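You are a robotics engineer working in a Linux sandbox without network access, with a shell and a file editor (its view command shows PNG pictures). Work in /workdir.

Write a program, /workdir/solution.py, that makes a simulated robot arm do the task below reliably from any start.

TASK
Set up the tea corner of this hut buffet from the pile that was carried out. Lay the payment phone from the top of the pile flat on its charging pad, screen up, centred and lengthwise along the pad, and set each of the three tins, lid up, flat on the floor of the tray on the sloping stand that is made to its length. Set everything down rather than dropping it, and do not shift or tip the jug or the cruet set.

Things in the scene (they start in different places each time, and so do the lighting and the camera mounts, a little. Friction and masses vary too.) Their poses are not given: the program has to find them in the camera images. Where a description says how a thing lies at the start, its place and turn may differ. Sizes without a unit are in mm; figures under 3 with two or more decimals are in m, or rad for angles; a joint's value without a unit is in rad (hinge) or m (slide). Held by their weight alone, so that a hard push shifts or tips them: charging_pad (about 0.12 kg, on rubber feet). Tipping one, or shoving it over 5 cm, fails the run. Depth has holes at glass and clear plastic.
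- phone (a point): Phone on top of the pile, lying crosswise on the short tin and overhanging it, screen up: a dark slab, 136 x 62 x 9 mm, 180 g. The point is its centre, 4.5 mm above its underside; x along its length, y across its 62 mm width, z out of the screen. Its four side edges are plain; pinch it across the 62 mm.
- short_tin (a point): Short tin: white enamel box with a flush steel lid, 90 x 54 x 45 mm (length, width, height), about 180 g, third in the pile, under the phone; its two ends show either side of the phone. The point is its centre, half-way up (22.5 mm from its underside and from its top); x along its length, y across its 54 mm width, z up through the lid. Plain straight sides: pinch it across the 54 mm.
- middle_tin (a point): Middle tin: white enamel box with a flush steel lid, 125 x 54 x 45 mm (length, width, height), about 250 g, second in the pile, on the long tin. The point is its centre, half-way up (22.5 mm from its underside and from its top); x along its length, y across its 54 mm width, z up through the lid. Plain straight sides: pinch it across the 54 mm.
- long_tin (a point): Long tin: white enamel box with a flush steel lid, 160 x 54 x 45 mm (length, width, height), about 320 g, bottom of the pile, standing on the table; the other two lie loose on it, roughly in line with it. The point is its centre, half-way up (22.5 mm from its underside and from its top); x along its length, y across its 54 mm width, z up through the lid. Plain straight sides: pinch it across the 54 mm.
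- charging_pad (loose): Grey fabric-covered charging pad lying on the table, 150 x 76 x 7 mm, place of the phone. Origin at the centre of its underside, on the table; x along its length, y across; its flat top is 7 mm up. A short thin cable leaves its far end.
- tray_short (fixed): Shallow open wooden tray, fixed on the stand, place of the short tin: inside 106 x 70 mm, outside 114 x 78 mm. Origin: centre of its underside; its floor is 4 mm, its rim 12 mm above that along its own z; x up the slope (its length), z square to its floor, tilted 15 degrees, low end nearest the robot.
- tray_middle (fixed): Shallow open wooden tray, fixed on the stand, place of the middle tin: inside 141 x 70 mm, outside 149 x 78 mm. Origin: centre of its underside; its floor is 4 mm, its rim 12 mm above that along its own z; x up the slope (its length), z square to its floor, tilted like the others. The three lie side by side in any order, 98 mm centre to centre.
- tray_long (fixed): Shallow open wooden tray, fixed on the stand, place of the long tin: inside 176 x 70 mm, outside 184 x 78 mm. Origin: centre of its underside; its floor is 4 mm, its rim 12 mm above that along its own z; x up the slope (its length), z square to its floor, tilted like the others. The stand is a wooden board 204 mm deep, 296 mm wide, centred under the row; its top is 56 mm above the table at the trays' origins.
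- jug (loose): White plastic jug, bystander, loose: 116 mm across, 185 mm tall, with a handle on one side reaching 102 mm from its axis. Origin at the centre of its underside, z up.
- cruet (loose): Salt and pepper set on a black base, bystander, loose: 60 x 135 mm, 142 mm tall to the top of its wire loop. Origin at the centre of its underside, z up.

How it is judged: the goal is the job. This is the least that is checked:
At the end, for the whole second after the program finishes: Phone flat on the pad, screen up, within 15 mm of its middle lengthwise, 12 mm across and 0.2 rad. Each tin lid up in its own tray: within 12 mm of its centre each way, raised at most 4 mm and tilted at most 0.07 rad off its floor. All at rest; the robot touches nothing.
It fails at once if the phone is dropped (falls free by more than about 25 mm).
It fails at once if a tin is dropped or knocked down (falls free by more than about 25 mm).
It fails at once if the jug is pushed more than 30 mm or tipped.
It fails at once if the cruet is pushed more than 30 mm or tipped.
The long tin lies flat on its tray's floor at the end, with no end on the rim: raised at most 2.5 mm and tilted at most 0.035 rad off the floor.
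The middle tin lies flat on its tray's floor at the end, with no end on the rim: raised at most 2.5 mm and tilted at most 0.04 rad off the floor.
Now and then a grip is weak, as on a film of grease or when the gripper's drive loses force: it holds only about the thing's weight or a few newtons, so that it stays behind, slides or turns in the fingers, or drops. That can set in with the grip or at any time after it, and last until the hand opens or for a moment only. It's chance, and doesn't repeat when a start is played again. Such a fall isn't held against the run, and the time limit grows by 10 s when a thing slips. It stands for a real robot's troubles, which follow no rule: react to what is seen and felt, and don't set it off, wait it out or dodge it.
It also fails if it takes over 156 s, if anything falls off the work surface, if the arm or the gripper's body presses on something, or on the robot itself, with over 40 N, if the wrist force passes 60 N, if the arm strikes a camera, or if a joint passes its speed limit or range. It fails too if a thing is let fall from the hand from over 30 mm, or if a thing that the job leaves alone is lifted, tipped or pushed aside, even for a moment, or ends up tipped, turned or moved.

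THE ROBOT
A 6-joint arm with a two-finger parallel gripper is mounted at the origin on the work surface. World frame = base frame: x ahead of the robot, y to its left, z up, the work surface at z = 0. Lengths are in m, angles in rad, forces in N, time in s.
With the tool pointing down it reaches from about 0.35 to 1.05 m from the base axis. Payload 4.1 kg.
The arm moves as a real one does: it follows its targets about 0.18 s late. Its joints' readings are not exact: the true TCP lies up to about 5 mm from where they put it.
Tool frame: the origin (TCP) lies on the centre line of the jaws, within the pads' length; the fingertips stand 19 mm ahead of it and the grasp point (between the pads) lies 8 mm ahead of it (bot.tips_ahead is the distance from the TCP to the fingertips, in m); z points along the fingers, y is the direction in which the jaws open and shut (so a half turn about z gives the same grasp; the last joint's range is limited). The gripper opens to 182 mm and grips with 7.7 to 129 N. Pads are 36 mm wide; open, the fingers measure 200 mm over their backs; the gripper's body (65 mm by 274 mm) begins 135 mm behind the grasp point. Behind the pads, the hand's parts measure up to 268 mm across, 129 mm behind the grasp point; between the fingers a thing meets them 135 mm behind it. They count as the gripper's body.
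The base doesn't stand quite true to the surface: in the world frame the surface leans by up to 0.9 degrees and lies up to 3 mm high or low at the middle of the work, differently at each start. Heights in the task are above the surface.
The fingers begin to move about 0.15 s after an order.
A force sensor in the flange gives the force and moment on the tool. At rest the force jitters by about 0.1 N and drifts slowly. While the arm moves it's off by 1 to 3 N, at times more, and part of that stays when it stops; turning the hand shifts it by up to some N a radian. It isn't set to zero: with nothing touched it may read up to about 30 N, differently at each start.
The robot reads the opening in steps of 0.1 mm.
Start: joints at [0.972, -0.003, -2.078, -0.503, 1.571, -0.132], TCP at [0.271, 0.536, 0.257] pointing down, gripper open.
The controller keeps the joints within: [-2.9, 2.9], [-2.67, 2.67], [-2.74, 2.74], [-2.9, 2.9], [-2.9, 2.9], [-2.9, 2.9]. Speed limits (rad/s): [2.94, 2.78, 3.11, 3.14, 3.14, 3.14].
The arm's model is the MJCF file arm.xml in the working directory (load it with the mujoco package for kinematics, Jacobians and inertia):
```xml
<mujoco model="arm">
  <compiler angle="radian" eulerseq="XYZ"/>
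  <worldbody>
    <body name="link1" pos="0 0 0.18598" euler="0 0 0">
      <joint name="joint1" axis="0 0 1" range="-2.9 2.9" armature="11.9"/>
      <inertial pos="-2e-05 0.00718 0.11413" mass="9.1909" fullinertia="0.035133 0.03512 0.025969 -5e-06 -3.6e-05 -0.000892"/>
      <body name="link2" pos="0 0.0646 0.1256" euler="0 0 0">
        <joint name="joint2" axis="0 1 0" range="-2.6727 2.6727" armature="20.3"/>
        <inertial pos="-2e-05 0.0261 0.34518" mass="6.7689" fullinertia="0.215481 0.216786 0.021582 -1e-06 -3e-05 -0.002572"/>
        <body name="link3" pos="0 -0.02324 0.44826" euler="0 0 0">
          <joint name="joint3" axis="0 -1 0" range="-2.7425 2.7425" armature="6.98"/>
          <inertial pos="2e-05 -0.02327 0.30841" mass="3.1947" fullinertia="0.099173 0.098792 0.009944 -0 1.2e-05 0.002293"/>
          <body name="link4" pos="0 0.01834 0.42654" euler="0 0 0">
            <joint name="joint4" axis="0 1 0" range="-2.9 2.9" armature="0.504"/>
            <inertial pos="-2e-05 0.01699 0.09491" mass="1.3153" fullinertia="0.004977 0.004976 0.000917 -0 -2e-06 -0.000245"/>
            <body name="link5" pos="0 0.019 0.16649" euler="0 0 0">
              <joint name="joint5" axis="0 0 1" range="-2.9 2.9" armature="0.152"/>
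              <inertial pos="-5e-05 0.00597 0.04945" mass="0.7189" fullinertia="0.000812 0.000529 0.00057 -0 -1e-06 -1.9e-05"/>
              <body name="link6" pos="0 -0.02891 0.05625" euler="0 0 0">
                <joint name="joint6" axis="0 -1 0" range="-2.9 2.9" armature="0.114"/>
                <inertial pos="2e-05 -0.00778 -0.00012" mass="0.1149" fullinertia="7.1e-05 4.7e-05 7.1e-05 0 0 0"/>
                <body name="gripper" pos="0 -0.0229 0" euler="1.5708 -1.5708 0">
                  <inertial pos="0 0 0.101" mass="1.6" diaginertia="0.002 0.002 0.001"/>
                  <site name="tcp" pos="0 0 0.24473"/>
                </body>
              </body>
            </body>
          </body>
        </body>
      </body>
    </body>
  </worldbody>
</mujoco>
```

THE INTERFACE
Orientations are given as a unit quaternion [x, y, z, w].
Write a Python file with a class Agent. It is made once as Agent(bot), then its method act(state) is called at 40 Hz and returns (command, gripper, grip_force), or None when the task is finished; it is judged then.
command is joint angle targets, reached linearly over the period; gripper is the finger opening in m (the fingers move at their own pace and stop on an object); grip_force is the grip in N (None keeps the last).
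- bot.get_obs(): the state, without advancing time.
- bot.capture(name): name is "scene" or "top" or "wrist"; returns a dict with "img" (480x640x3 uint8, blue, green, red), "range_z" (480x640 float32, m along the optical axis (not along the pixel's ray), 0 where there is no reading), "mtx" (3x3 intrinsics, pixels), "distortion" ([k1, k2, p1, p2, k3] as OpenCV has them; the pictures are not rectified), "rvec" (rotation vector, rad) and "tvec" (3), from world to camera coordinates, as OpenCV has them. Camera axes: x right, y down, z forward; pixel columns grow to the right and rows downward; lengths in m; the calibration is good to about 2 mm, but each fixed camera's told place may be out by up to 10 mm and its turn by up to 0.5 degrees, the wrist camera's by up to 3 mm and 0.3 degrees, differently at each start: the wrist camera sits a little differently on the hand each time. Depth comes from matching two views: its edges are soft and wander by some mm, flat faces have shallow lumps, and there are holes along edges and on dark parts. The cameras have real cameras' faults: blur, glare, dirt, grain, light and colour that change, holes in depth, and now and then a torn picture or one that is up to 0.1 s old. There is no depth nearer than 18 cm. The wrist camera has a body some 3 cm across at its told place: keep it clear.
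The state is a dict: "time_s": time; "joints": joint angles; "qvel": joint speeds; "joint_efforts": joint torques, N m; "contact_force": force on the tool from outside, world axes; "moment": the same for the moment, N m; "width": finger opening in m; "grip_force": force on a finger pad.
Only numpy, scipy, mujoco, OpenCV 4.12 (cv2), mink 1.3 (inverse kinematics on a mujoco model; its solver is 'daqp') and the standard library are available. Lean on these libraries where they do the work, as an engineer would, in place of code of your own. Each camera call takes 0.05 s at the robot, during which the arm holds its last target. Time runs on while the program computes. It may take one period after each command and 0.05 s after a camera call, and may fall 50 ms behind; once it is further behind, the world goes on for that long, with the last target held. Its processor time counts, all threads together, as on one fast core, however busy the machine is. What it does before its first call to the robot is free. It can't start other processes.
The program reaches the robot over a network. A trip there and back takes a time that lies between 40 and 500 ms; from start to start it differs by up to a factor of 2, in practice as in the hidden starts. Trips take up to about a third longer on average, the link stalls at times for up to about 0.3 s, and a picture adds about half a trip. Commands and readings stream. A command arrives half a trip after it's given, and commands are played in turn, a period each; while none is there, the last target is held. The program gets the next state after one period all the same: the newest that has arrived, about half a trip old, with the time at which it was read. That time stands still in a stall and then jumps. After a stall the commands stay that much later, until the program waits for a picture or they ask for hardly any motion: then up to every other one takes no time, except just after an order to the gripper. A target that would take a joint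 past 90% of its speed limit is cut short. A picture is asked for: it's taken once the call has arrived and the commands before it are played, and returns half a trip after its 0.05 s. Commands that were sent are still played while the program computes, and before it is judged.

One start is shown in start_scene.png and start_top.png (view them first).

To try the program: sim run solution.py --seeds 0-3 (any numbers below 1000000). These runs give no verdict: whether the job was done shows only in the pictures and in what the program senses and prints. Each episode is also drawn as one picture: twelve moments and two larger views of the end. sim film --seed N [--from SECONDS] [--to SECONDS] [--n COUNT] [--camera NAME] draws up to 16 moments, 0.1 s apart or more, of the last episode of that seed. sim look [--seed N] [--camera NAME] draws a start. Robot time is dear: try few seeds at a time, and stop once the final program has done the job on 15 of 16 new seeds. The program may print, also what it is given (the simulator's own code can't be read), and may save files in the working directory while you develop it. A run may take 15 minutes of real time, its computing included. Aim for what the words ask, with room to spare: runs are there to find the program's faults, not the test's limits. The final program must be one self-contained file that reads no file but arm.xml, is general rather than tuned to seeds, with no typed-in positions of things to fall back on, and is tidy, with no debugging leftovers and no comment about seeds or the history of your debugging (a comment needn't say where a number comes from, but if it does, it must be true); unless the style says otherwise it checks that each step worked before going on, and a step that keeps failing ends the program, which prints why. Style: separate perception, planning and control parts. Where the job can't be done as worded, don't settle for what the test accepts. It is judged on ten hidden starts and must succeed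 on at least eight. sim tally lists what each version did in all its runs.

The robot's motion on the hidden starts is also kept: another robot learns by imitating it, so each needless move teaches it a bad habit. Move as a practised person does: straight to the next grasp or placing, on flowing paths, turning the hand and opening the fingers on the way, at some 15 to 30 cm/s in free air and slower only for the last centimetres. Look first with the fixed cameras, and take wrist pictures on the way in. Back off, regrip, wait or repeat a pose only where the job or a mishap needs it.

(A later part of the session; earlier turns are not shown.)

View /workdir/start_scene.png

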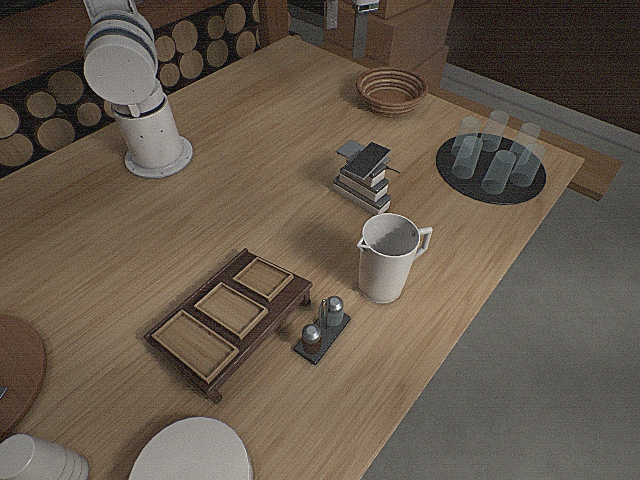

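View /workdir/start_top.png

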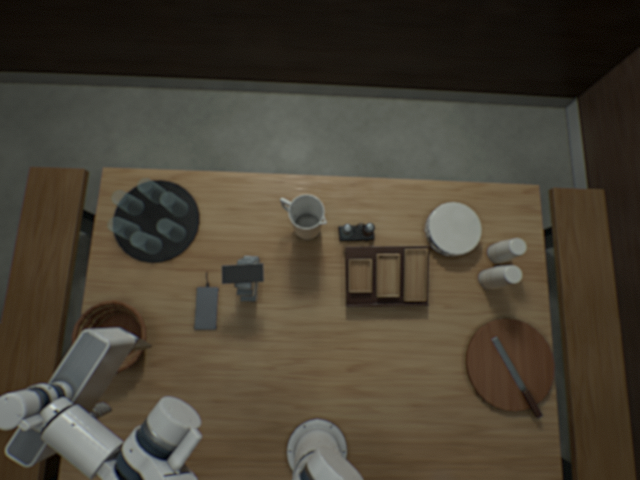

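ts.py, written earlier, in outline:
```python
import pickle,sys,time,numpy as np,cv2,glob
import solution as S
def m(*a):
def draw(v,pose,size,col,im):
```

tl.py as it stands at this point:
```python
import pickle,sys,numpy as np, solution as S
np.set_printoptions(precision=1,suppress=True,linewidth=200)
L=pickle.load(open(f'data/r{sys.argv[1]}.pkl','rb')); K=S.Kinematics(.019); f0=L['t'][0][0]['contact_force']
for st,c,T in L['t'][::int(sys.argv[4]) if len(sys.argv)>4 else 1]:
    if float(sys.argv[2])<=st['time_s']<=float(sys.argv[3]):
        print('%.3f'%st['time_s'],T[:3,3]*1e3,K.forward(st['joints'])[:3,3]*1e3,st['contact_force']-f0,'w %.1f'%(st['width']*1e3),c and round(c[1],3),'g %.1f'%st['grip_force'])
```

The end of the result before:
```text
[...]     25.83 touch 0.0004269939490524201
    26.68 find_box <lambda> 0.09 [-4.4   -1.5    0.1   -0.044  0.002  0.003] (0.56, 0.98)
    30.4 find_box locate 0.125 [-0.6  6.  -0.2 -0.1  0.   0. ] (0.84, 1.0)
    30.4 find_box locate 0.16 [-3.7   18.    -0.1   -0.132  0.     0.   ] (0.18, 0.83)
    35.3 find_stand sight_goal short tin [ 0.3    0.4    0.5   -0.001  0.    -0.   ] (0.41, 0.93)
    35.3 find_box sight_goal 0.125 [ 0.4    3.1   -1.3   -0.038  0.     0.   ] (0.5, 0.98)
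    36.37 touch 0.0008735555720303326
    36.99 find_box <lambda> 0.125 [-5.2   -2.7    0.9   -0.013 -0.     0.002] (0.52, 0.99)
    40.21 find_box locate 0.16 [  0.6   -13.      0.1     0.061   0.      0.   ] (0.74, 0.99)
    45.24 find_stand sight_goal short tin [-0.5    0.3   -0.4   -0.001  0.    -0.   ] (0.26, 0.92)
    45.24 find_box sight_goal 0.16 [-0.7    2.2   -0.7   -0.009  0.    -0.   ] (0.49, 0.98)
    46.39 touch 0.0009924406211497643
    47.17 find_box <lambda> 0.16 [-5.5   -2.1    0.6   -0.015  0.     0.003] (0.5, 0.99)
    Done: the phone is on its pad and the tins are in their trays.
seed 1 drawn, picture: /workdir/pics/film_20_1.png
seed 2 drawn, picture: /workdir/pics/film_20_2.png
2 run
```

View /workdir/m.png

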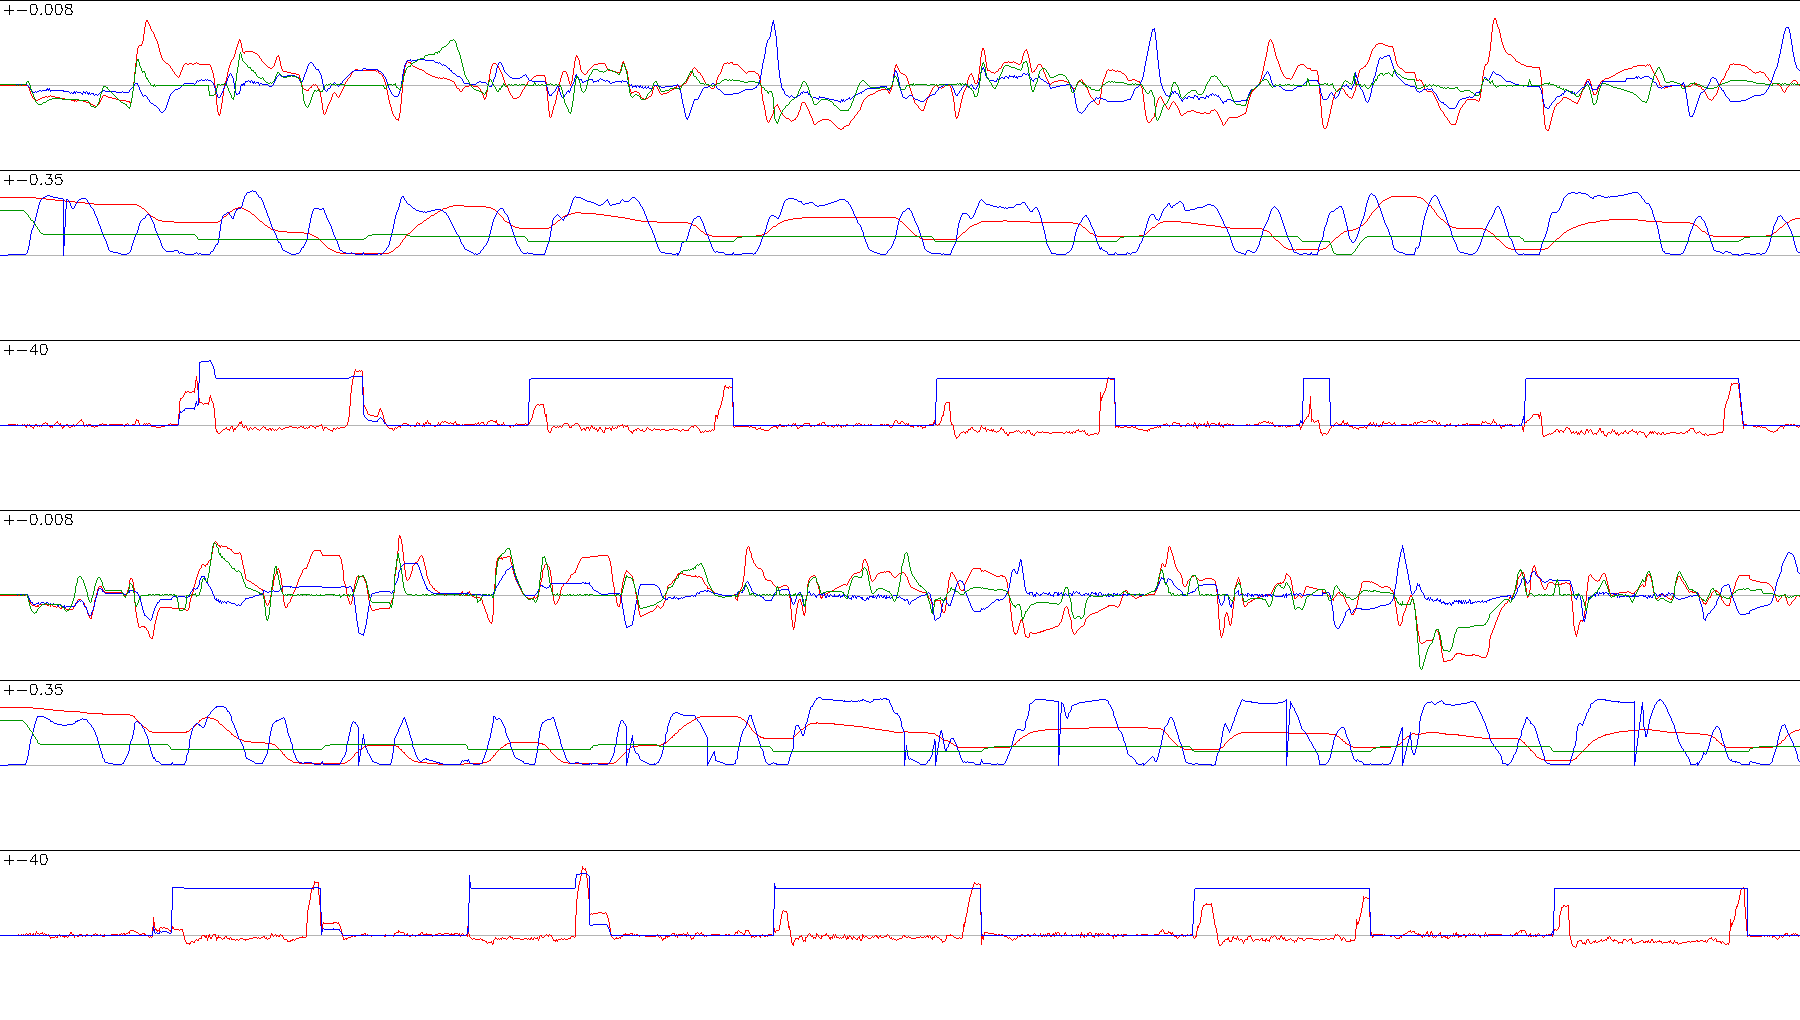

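```bash
cd /workdir; cat > fv.py <<'E'
import pickle,sys,numpy as np,cv2,solution as S
from ts import draw,trays
L=pickle.load(open(f'data/r{sys.argv[1]}.pkl','rb')); ims=[]
for i in map(int,sys.argv[2:]):
    n,c,t=L['shots'][i]; v=S.View(c); im=np.clip(v.image*(110/v.image[:310].mean()),0,255).astype('u1')
    z=v.depth; lo=np.nanpercentile(z,1); d=cv2.applyColorMap(np.nan_to_num(np.clip((z-lo)/.17*255,0,255)).astype('u1'),cv2.COLORMAP_TURBO); d[np.isnan(z)]=0
    for k,name,g,size,kw,r,who in L['fits']:
        if k==i:
            for I in (im,d):
                if r is None:
                    if name=='find_box': draw(v,g,size,(0,0,255),I)
                elif name=='find_box': draw(v,r,size,(255,255,255) if I is d else (0,255,0),I)
                else: trays(v,r,size,I)
    cv2.putText(im,f'{i} {t}',(5,20),0,.6,(0,255,255)); h=330 if n=='wrist' else 480
    ims.append(cv2.resize(np.vstack([im[:h],d[:h]]),(640,660)))
while len(ims)%3: ims.append(ims[0]*0)
cv2.imwrite('m.png',np.vstack([np.hstack(ims[i:i+3]) for i in range(0,len(ims),3)]))
E
python fv.py 1 2 3 4 5 6 7; python tl.py 2 7.6 9.3; python tl.py 1 24.8 26
```

View /workdir/m.png

```text
7.600 [640.   94.6  11.4] [638.9  95.4  44.7] [-1.8 -2.1 -1. ] w 61.8 0.0 g 21.9
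7.617 [640.   94.7  10. ] [638.8  95.4  41.5] [-2.5 -2.2 -2. ] w 61.8 0.0 g 21.9
7.642 [640.   94.7   8.9] [638.8  95.3  37. ] [-2.1 -2.  -2. ] w 61.8 0.0 g 21.9
7.675 [640.   94.7   8.1] [638.9  95.4  31.6] [-2.  -2.2 -2.2] w 61.8 0.0 g 21.9
7.700 [640.   94.7   7.5] [639.   95.4  27.9] [-2.4 -1.1 -2.7] w 61.8 0.0 g 21.9
7.717 [640.   94.7   7. ] [639.1  95.4  25.6] [-2.4 -1.7 -3.2] w 61.8 0.0 g 21.9
7.742 [640.   94.7   6.6] [639.3  95.4  22.5] [-2.7 -1.8 -2.8] w 61.8 0.0 g 21.9
7.775 [640.   94.7   6.3] [639.5  95.4  18.8] [-2.9 -0.9 -3. ] w 61.8 0.0 g 21.9
7.792 [640.   94.7   6.1] [639.6  95.4  17.2] [-3.  -1.1 -2.5] w 61.8 0.0 g 21.9
7.825 [640.   94.7   5.8] [639.9  95.4  14.5] [-3.3 -2.1 -2.1] w 61.8 0.0 g 21.9
7.850 [640.   94.7   5.6] [640.   95.4  12.7] [-3.2 -2.2 -2.5] w 61.8 0.0 g 21.9
7.867 [640.   94.7   5.3] [640.1  95.4  11.8] [-3.4 -1.6 -2.2] w 61.8 0.0 g 21.9
7.900 [640.   94.7   5.1] [640.4  95.4  10.3] [-3.6 -2.1 -2.4] w 61.8 0.0 g 21.9
7.917 [640.   94.7   4.8] [640.6  95.4   9.7] [-3. -2. -2.] w 61.8 0.0 g 21.9
7.950 [640.   94.7   4.6] [640.9  95.4   8.9] [-3.  -1.8 -1.9] w 61.8 0.0 g 21.9
7.975 [640.   94.7   4.3] [641.1  95.4   8.5] [-2.8 -1.9 -1.5] w 61.8 0.0 g 21.9
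8.000 [640.   94.7   4.1] [641.4  95.4   8.3] [-2.4 -1.9 -1.4] w 61.8 0.0 g 21.9
8.017 [640.   94.7   3.8] [641.5  95.4   8.2] [-2.8 -1.9 -1.3] w 61.8 0.0 g 21.9
8.042 [640.   94.7   3.6] [641.8  95.4   8.1] [-2.5 -1.4 -1.3] w 61.8 0.0 g 21.9
8.067 [640.   94.7   3.3] [642.   95.4   8. ] [-2.8 -1.2 -1. ] w 61.8 0.0 g 21.9
8.100 [640.   94.7   3.1] [642.2  95.4   7.9] [-2.4 -1.8 -0.6] w 61.8 0.0 g 21.9
8.117 [640.   94.7   2.8] [642.3  95.4   7.8] [-2.7 -1.3 -1. ] w 61.8 0.0 g 21.9
8.142 [640.   94.7   2.6] [642.4  95.4   7.7] [-2.8 -1.5 -1. ] w 61.8 0.0 g 21.9
8.167 [640.   94.7   2.3] [642.5  95.4   7.5] [-2.6 -1.9 -1.2] w 61.8 0.0 g 21.9
8.200 [640.   94.7   2.1] [642.5  95.4   7.2] [-2.5 -1.6 -0.9] w 61.8 0.0 g 21.9
8.225 [640.   94.7   1.9] [642.6  95.4   6.9] [-3.6 -1.9  0.7] w 61.8 0.0 g 21.9
8.250 [640.   94.7   1.8] [642.8  95.4   6.8] [-5.4 -1.5 10.1] w 61.8 0.0 g 21.9
8.267 [640.   94.7   3. ] [643.   95.4   6.8] [-6.6 -1.5 13. ] w 61.8 0.0 g 21.9
8.292 [640.   94.7   4.3] [643.3  95.4   6.8] [-6.3 -1.5 14.6] w 61.8 0.0 g 21.9
8.325 [640.   94.7   5.5] [643.6  95.4   6.7] [-7.2 -1.8 18.2] w 61.8 0.0 g 22.0
8.350 [640.   94.7   6.8] [643.8  95.4   6.7] [-7.7 -1.8 20.8] w 61.8 0.0 g 22.0
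8.375 [640.   94.7   6.8] [644.   95.5   6.7] [-8.5 -1.9 22.3] w 61.8 0.084 g 22.0
8.400 [640.   94.7   6.8] [644.1  95.5   6.7] [-6.2 -2.1 21.5] w 61.8 0.084 g 22.1
8.417 [640.   94.7   6.8] [644.2  95.4   6.7] [-8.4 -2.1 24.9] w 61.8 0.084 g 22.2
8.450 [640.   94.7   6.8] [644.2  95.5   6.7] [-8.3 -2.2 24.8] w 61.8 0.084 g 22.2
8.475 [640.   94.7   6.8] [644.2  95.4   6.7] [-8.2 -2.2 24.9] w 61.8 0.084 g 22.2
8.500 [640.   94.7   6.8] [644.2  95.5   6.7] [-8.2 -2.  24.8] w 61.8 0.084 g 22.2
8.525 [640.   94.7   6.8] [644.2  95.4   6.7] [-7.9 -2.  24.5] w 61.8 0.084 g 22.2
8.542 [640.   94.7   6.8] [644.2  95.4   6.7] [-7.2 -2.  21.5] w 61.8 0.084 g 22.1
8.575 [640.   94.7   6.8] [644.2  95.5   6.8] [-5.  -2.1 11.7] w 61.8 0.084 g 22.0
8.600 [640.   94.7   6.8] [644.2  95.4   6.8] [-4.3 -2.4  7.3] w 61.8 0.084 g 22.0
8.625 [640.   94.7   6.8] [644.   95.5   6.7] [-1.6 -1.6  1.4] w 62.7 0.084 g 0.0
8.650 [640.   94.7   6.8] [643.8  95.3   6.6] [-2.7 -6.2  4.1] w 65.9 0.084 g 2.2
8.675 [640.   94.7   6.8] [643.7  95.4   6.5] [-2.9 -4.5  5.8] w 70.3 0.084 g 2.9
8.700 [640.   94.7   6.8] [643.7  95.4   6.5] [-2.6 -5.7  5.5] w 75.3 0.084 g 2.6
8.725 [640.   94.7   6.9] [643.7  95.4   6.5] [-2.8 -3.9  5.4] w 78.9 0.084 g 2.8
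8.925 [640.   94.7   7. ] [643.7  95.4   6.5] [-3.  -5.   5.6] w 83.8 0.084 g 2.8
8.942 [640.   94.7   7.3] [643.7  95.4   6.5] [-2.9 -5.1  5.8] w 84.0 0.084 g 2.8
8.975 [640.   94.7   7.9] [643.7  95.4   6.5] [-2.7 -5.3  5.9] w 84.0 0.084 g 2.8
8.992 [640.   94.7   8.8] [643.7  95.4   6.5] [-3.1 -4.9  5.9] w 84.0 0.084 g 2.8
9.017 [640.   94.7  10.1] [643.7  95.4   6.5] [-2.8 -5.1  5.8] w 84.0 0.084 g 2.8
9.050 [640.   94.6  11.8] [643.7  95.4   6.5] [-2.6 -5.3  5.6] w 84.0 0.084 g 2.8
9.067 [640.   94.6  14. ] [643.7  95.4   6.5] [-2.8 -5.4  5.7] w 84.0 0.084 g 2.8
9.100 [640.1  94.6  16.8] [643.7  95.4   6.5] [-2.5 -5.   4.8] w 84.0 0.084 g 2.4
9.125 [640.1  94.6  20. ] [643.6  95.4   6.6] [-0.1 -4.   3.7] w 84.0 0.084 g 1.9
9.150 [640.1  94.6  23.7] [643.2  95.5   6.6] [ 0.1 -2.6  2.2] w 84.0 0.084 g 1.3
9.175 [640.   94.6  27.8] [642.6  95.4   6.7] [-1.6 -1.8 -0.1] w 84.0 0.084 g 0.3
9.192 [639.6  94.8  32.2] [642.1  95.4   6.8] [-2.3 -1.7 -1.4] w 84.0 0.084 g 0.0
9.217 [638.8  95.3  36.7] [641.5  95.4   7.4] [-2.3 -1.7 -2. ] w 84.0 0.084 g 0.0
9.250 [637.7  96.   41.3] [640.9  95.4   8.7] [-2.2 -1.5 -1.7] w 84.0 0.084 g 0.0
9.275 [636.2  96.8  45.7] [640.5  95.4  10.2] [-1.9 -2.  -1.9] w 84.0 0.084 g 0.0
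9.292 [634.6  97.8  49.8] [640.3  95.4  11.4] [-2.1 -1.8 -1.6] w 84.0 0.084 g 0.0
24.808 [592.7 -74.2  84.6] [581.9 -78.  118.6] [-6.4 -1.1 -2.5] w 54.0 0.0 g 22.0
24.833 [593.2 -74.1  82.5] [583.7 -77.8 115.2] [-7.2 -1.  -3.1] w 54.0 0.0 g 22.0
24.858 [593.6 -74.   80.7] [585.2 -77.6 111.6] [-6.7 -1.6 -2.4] w 54.0 0.0 g 22.0
24.883 [594.  -74.   79.2] [586.5 -77.4 107.8] [-7.  -1.5 -3.4] w 54.0 0.0 g 22.0
24.908 [594.3 -73.9  78. ] [587.5 -77.1 103.9] [-7.3 -1.5 -4.3] w 54.0 0.0 g 22.0
24.933 [594.5 -73.9  77.1] [588.4 -76.9 100.1] [-7.  -1.1 -4.1] w 54.0 0.0 g 22.0
24.958 [594.7 -73.8  76.4] [589.1 -76.6  96.5] [-6.9 -1.4 -4.7] w 54.0 0.0 g 22.0
24.983 [594.8 -73.8  75.8] [589.7 -76.3  93. ] [-7.1 -1.8 -4.9] w 54.0 0.0 g 22.0
25.008 [594.9 -73.8  75.4] [590.3 -76.1  89.8] [-6.6 -1.9 -4.4] w 54.0 0.0 g 22.0
25.033 [595.  -73.8  75.1] [590.8 -75.8  87. ] [-7.1 -1.4 -4.6] w 54.0 0.0 g 22.0
25.058 [595.1 -73.8  74.8] [591.2 -75.7  84.4] [-7.7 -1.  -4.6] w 54.0 0.0 g 22.0
25.083 [595.1 -73.8  74.6] [591.6 -75.5  82.1] [-6.8 -1.1 -3.8] w 54.0 0.0 g 22.0
25.108 [595.2 -73.8  74.3] [592.  -75.4  80.2] [-7.  -1.6 -3.8] w 54.0 0.0 g 22.0
25.133 [595.2 -73.7  74.1] [592.3 -75.1  78.6] [-7. -0. -4.] w 54.0 0.0 g 22.0
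25.158 [595.3 -73.7  73.9] [592.5 -75.2  77.3] [-7.2 -1.5 -4.3] w 54.0 0.0 g 22.0
25.183 [595.4 -73.7  73.6] [592.7 -75.1  76.3] [-7.6 -1.2 -4.2] w 54.0 0.0 g 22.0
25.208 [595.4 -73.7  73.4] [593.  -75.   75.6] [-8.7 -1.6 -2.6] w 54.0 0.0 g 22.0
25.233 [595.5 -73.7  73.1] [593.6 -75.1  75.6] [-16.7  -2.7  15.1] w 54.0 0.0 g 22.0
25.258 [595.3 -73.7  73.8] [594.3 -75.1  75.8] [-15.4  -2.   11.4] w 54.0 0.0 g 22.0
25.283 [595.1 -73.8  74.6] [594.8 -75.1  75.9] [-16.1  -1.6  13.2] w 54.0 0.0 g 22.0
25.308 [595.  -73.8  75.3] [595.2 -75.1  76. ] [-17.   -1.6  15. ] w 54.0 0.0 g 22.0
25.333 [594.8 -73.8  76. ] [595.6 -75.2  76.1] [-17.8  -0.9  16.1] w 54.0 0.0 g 22.0
25.358 [594.8 -73.8  76. ] [595.9 -75.3  76.2] [-19.1  -0.5  18. ] w 54.0 0.076 g 22.0
25.383 [594.8 -73.8  76. ] [596.1 -75.4  76.2] [-20.4  -0.9  21.6] w 54.0 0.076 g 22.0
25.408 [594.8 -73.8  76. ] [596.2 -75.4  76.2] [-21.2  -1.   22.4] w 54.0 0.076 g 22.0
25.433 [594.8 -73.8  76. ] [596.2 -75.4  76.2] [-20.5  -0.9  22. ] w 54.0 0.076 g 22.0
25.458 [594.8 -73.8  76. ] [596.2 -75.4  76.2] [-20.8  -1.   21.5] w 54.0 0.076 g 22.0
25.483 [594.8 -73.8  76. ] [596.2 -75.4  76.2] [-20.7  -1.1  21.3] w 54.0 0.076 g 22.0
25.508 [594.8 -73.8  76. ] [596.2 -75.4  76.2] [-20.3  -0.5  21.6] w 54.0 0.076 g 22.0
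25.533 [594.8 -73.8  76. ] [596.2 -75.4  76.2] [-20.3  -0.8  21.4] w 54.0 0.076 g 22.0
25.558 [594.8 -73.8  76. ] [596.2 -75.4  76.2] [-20.6  -1.   21.5] w 54.0 0.076 g 22.0
25.583 [594.8 -73.8  76. ] [596.1 -75.4  76. ] [-6.7 -0.5 -1. ] w 54.9 0.076 g 0.0
25.608 [594.8 -73.8  76. ] [596.1 -75.4  76.1] [-7.4 -0.9 -0. ] w 58.0 0.076 g 0.0
25.633 [594.8 -73.8  76. ] [596.1 -75.4  76. ] [-8.6 -1.6 -1.3] w 62.4 0.076 g 0.0
25.658 [594.8 -73.8  76. ] [596.1 -75.4  76.1] [-7.8 -1.6 -0.3] w 67.5 0.076 g 0.0
25.683 [594.8 -73.8  76. ] [596.1 -75.4  76. ] [-8.1 -1.3 -1.3] w 70.9 0.076 g 0.0
25.833 [594.7 -73.8  76.2] [595.7 -75.3  75.6] [-7.7 -1.4 -0.8] w 75.8 0.076 g 0.0
25.858 [594.7 -73.8  76.5] [595.5 -75.2  75.4] [-7.8 -1.1 -1.4] w 75.8 0.076 g 0.0
25.883 [594.5 -73.9  77.1] [595.4 -75.2  75.3] [-7.5 -1.2 -1.3] w 76.0 0.076 g 0.0
25.908 [594.3 -73.9  77.9] [595.4 -75.1  75.4] [-7.7 -1.2 -1.3] w 76.0 0.076 g 0.0
25.933 [594.  -74.   79.2] [595.4 -75.   75.5] [-7.7 -1.2 -0.6] w 76.0 0.076 g 0.0
25.958 [593.6 -74.   80.9] [595.4 -74.8  75.6] [-7.6 -1.5 -0.9] w 76.0 0.076 g 0.0
25.983 [593.1 -74.1  83. ] [595.4 -74.5  75.8] [-7.6 -1.1 -1. ] w 76.0 0.076 g 0.0
```

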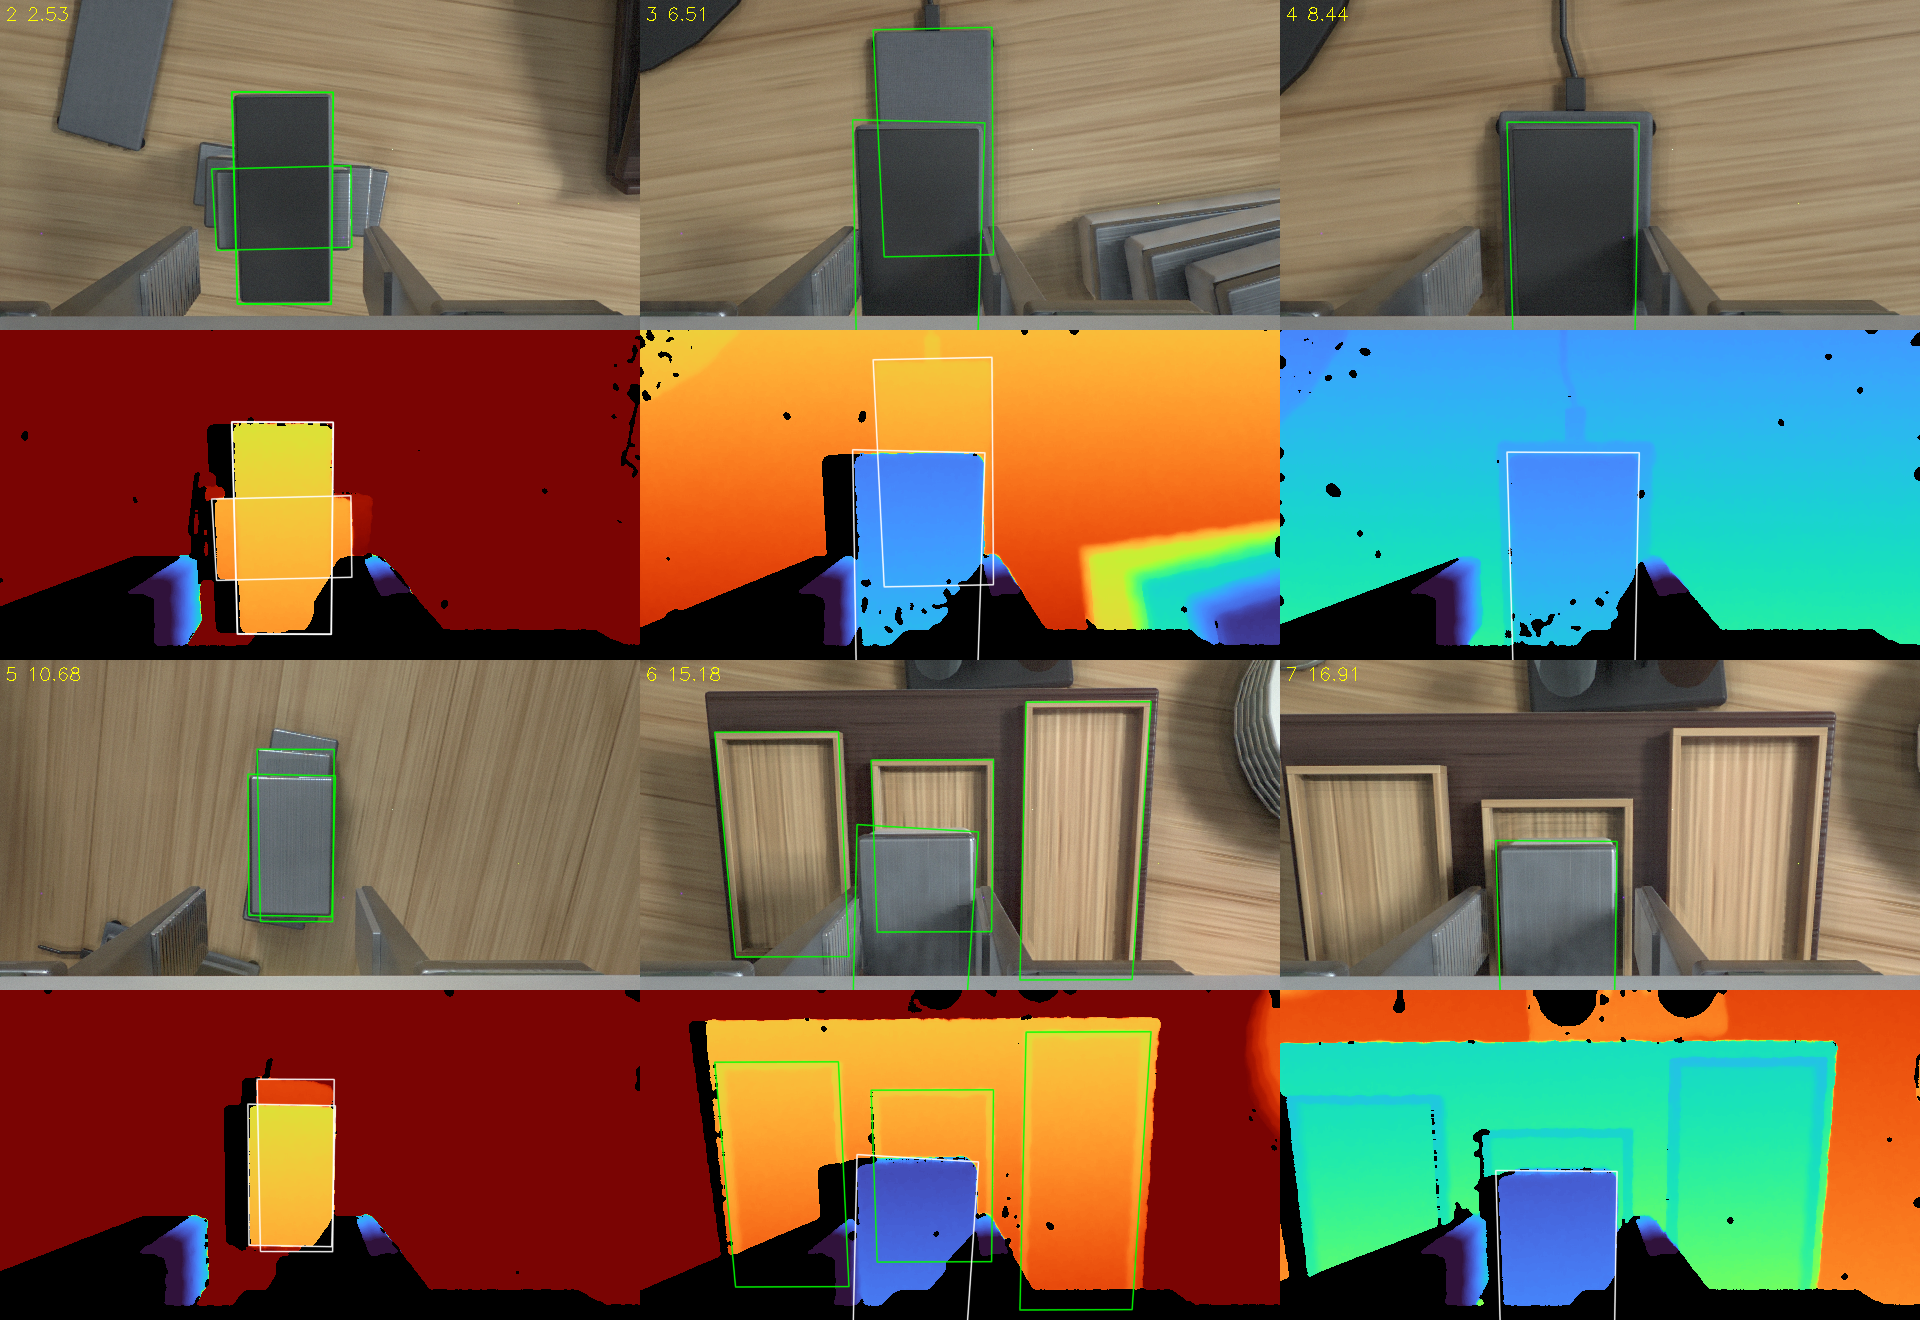

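```bash
cd /workdir; F=""; for s in $(seq 1 12); do F="$F $(sim look --seed $s --camera wrist | cut -d' ' -f2)"; done; python - $F <<'E'
import cv2,sys,numpy as np
o=[]
for f in sys.argv[1:]:
    a=cv2.imread(f); a=np.clip(a*(120/a[200:300].mean()),0,255).astype('u1')
    t=cv2.resize(np.hstack([a[215:265,80:125],a[215:265,445:490]]),None,fx=6,fy=6,interpolation=cv2.INTER_CUBIC)
    for x in range(0,540,30): cv2.line(t,(x,0),(x,12),(0,255,255))
    o.append(t)
    g=a.astype(float).sum(2)
    l=np.abs(np.diff(a[245:285,90:120].astype(float),axis=1)).sum(2).mean(0); r=np.abs(np.diff(a[245:280,450:480].astype(float),axis=1)).sum(2).mean(0); b=np.abs(np.diff(a[300:340,150:420].astype(float),axis=0)).sum(2).mean(1)
    print(90+l.argmax(),450+r.argmax(),360+r.argmax()-l.argmax(),300+b.argmax())
cv2.imwrite('m.png',np.vstack([np.hstack(o[i:i+3]) for i in range(0,12,3)]))
E
```

View /workdir/m.png

```text
90 458 368 315
99 463 364 318
92 462 370 309
100 460 360 300
92 462 370 310
101 464 363 312
92 461 369 309
95 460 365 313
95 465 370 311
100 456 356 312
108 464 356 317
101 462 361 308
```

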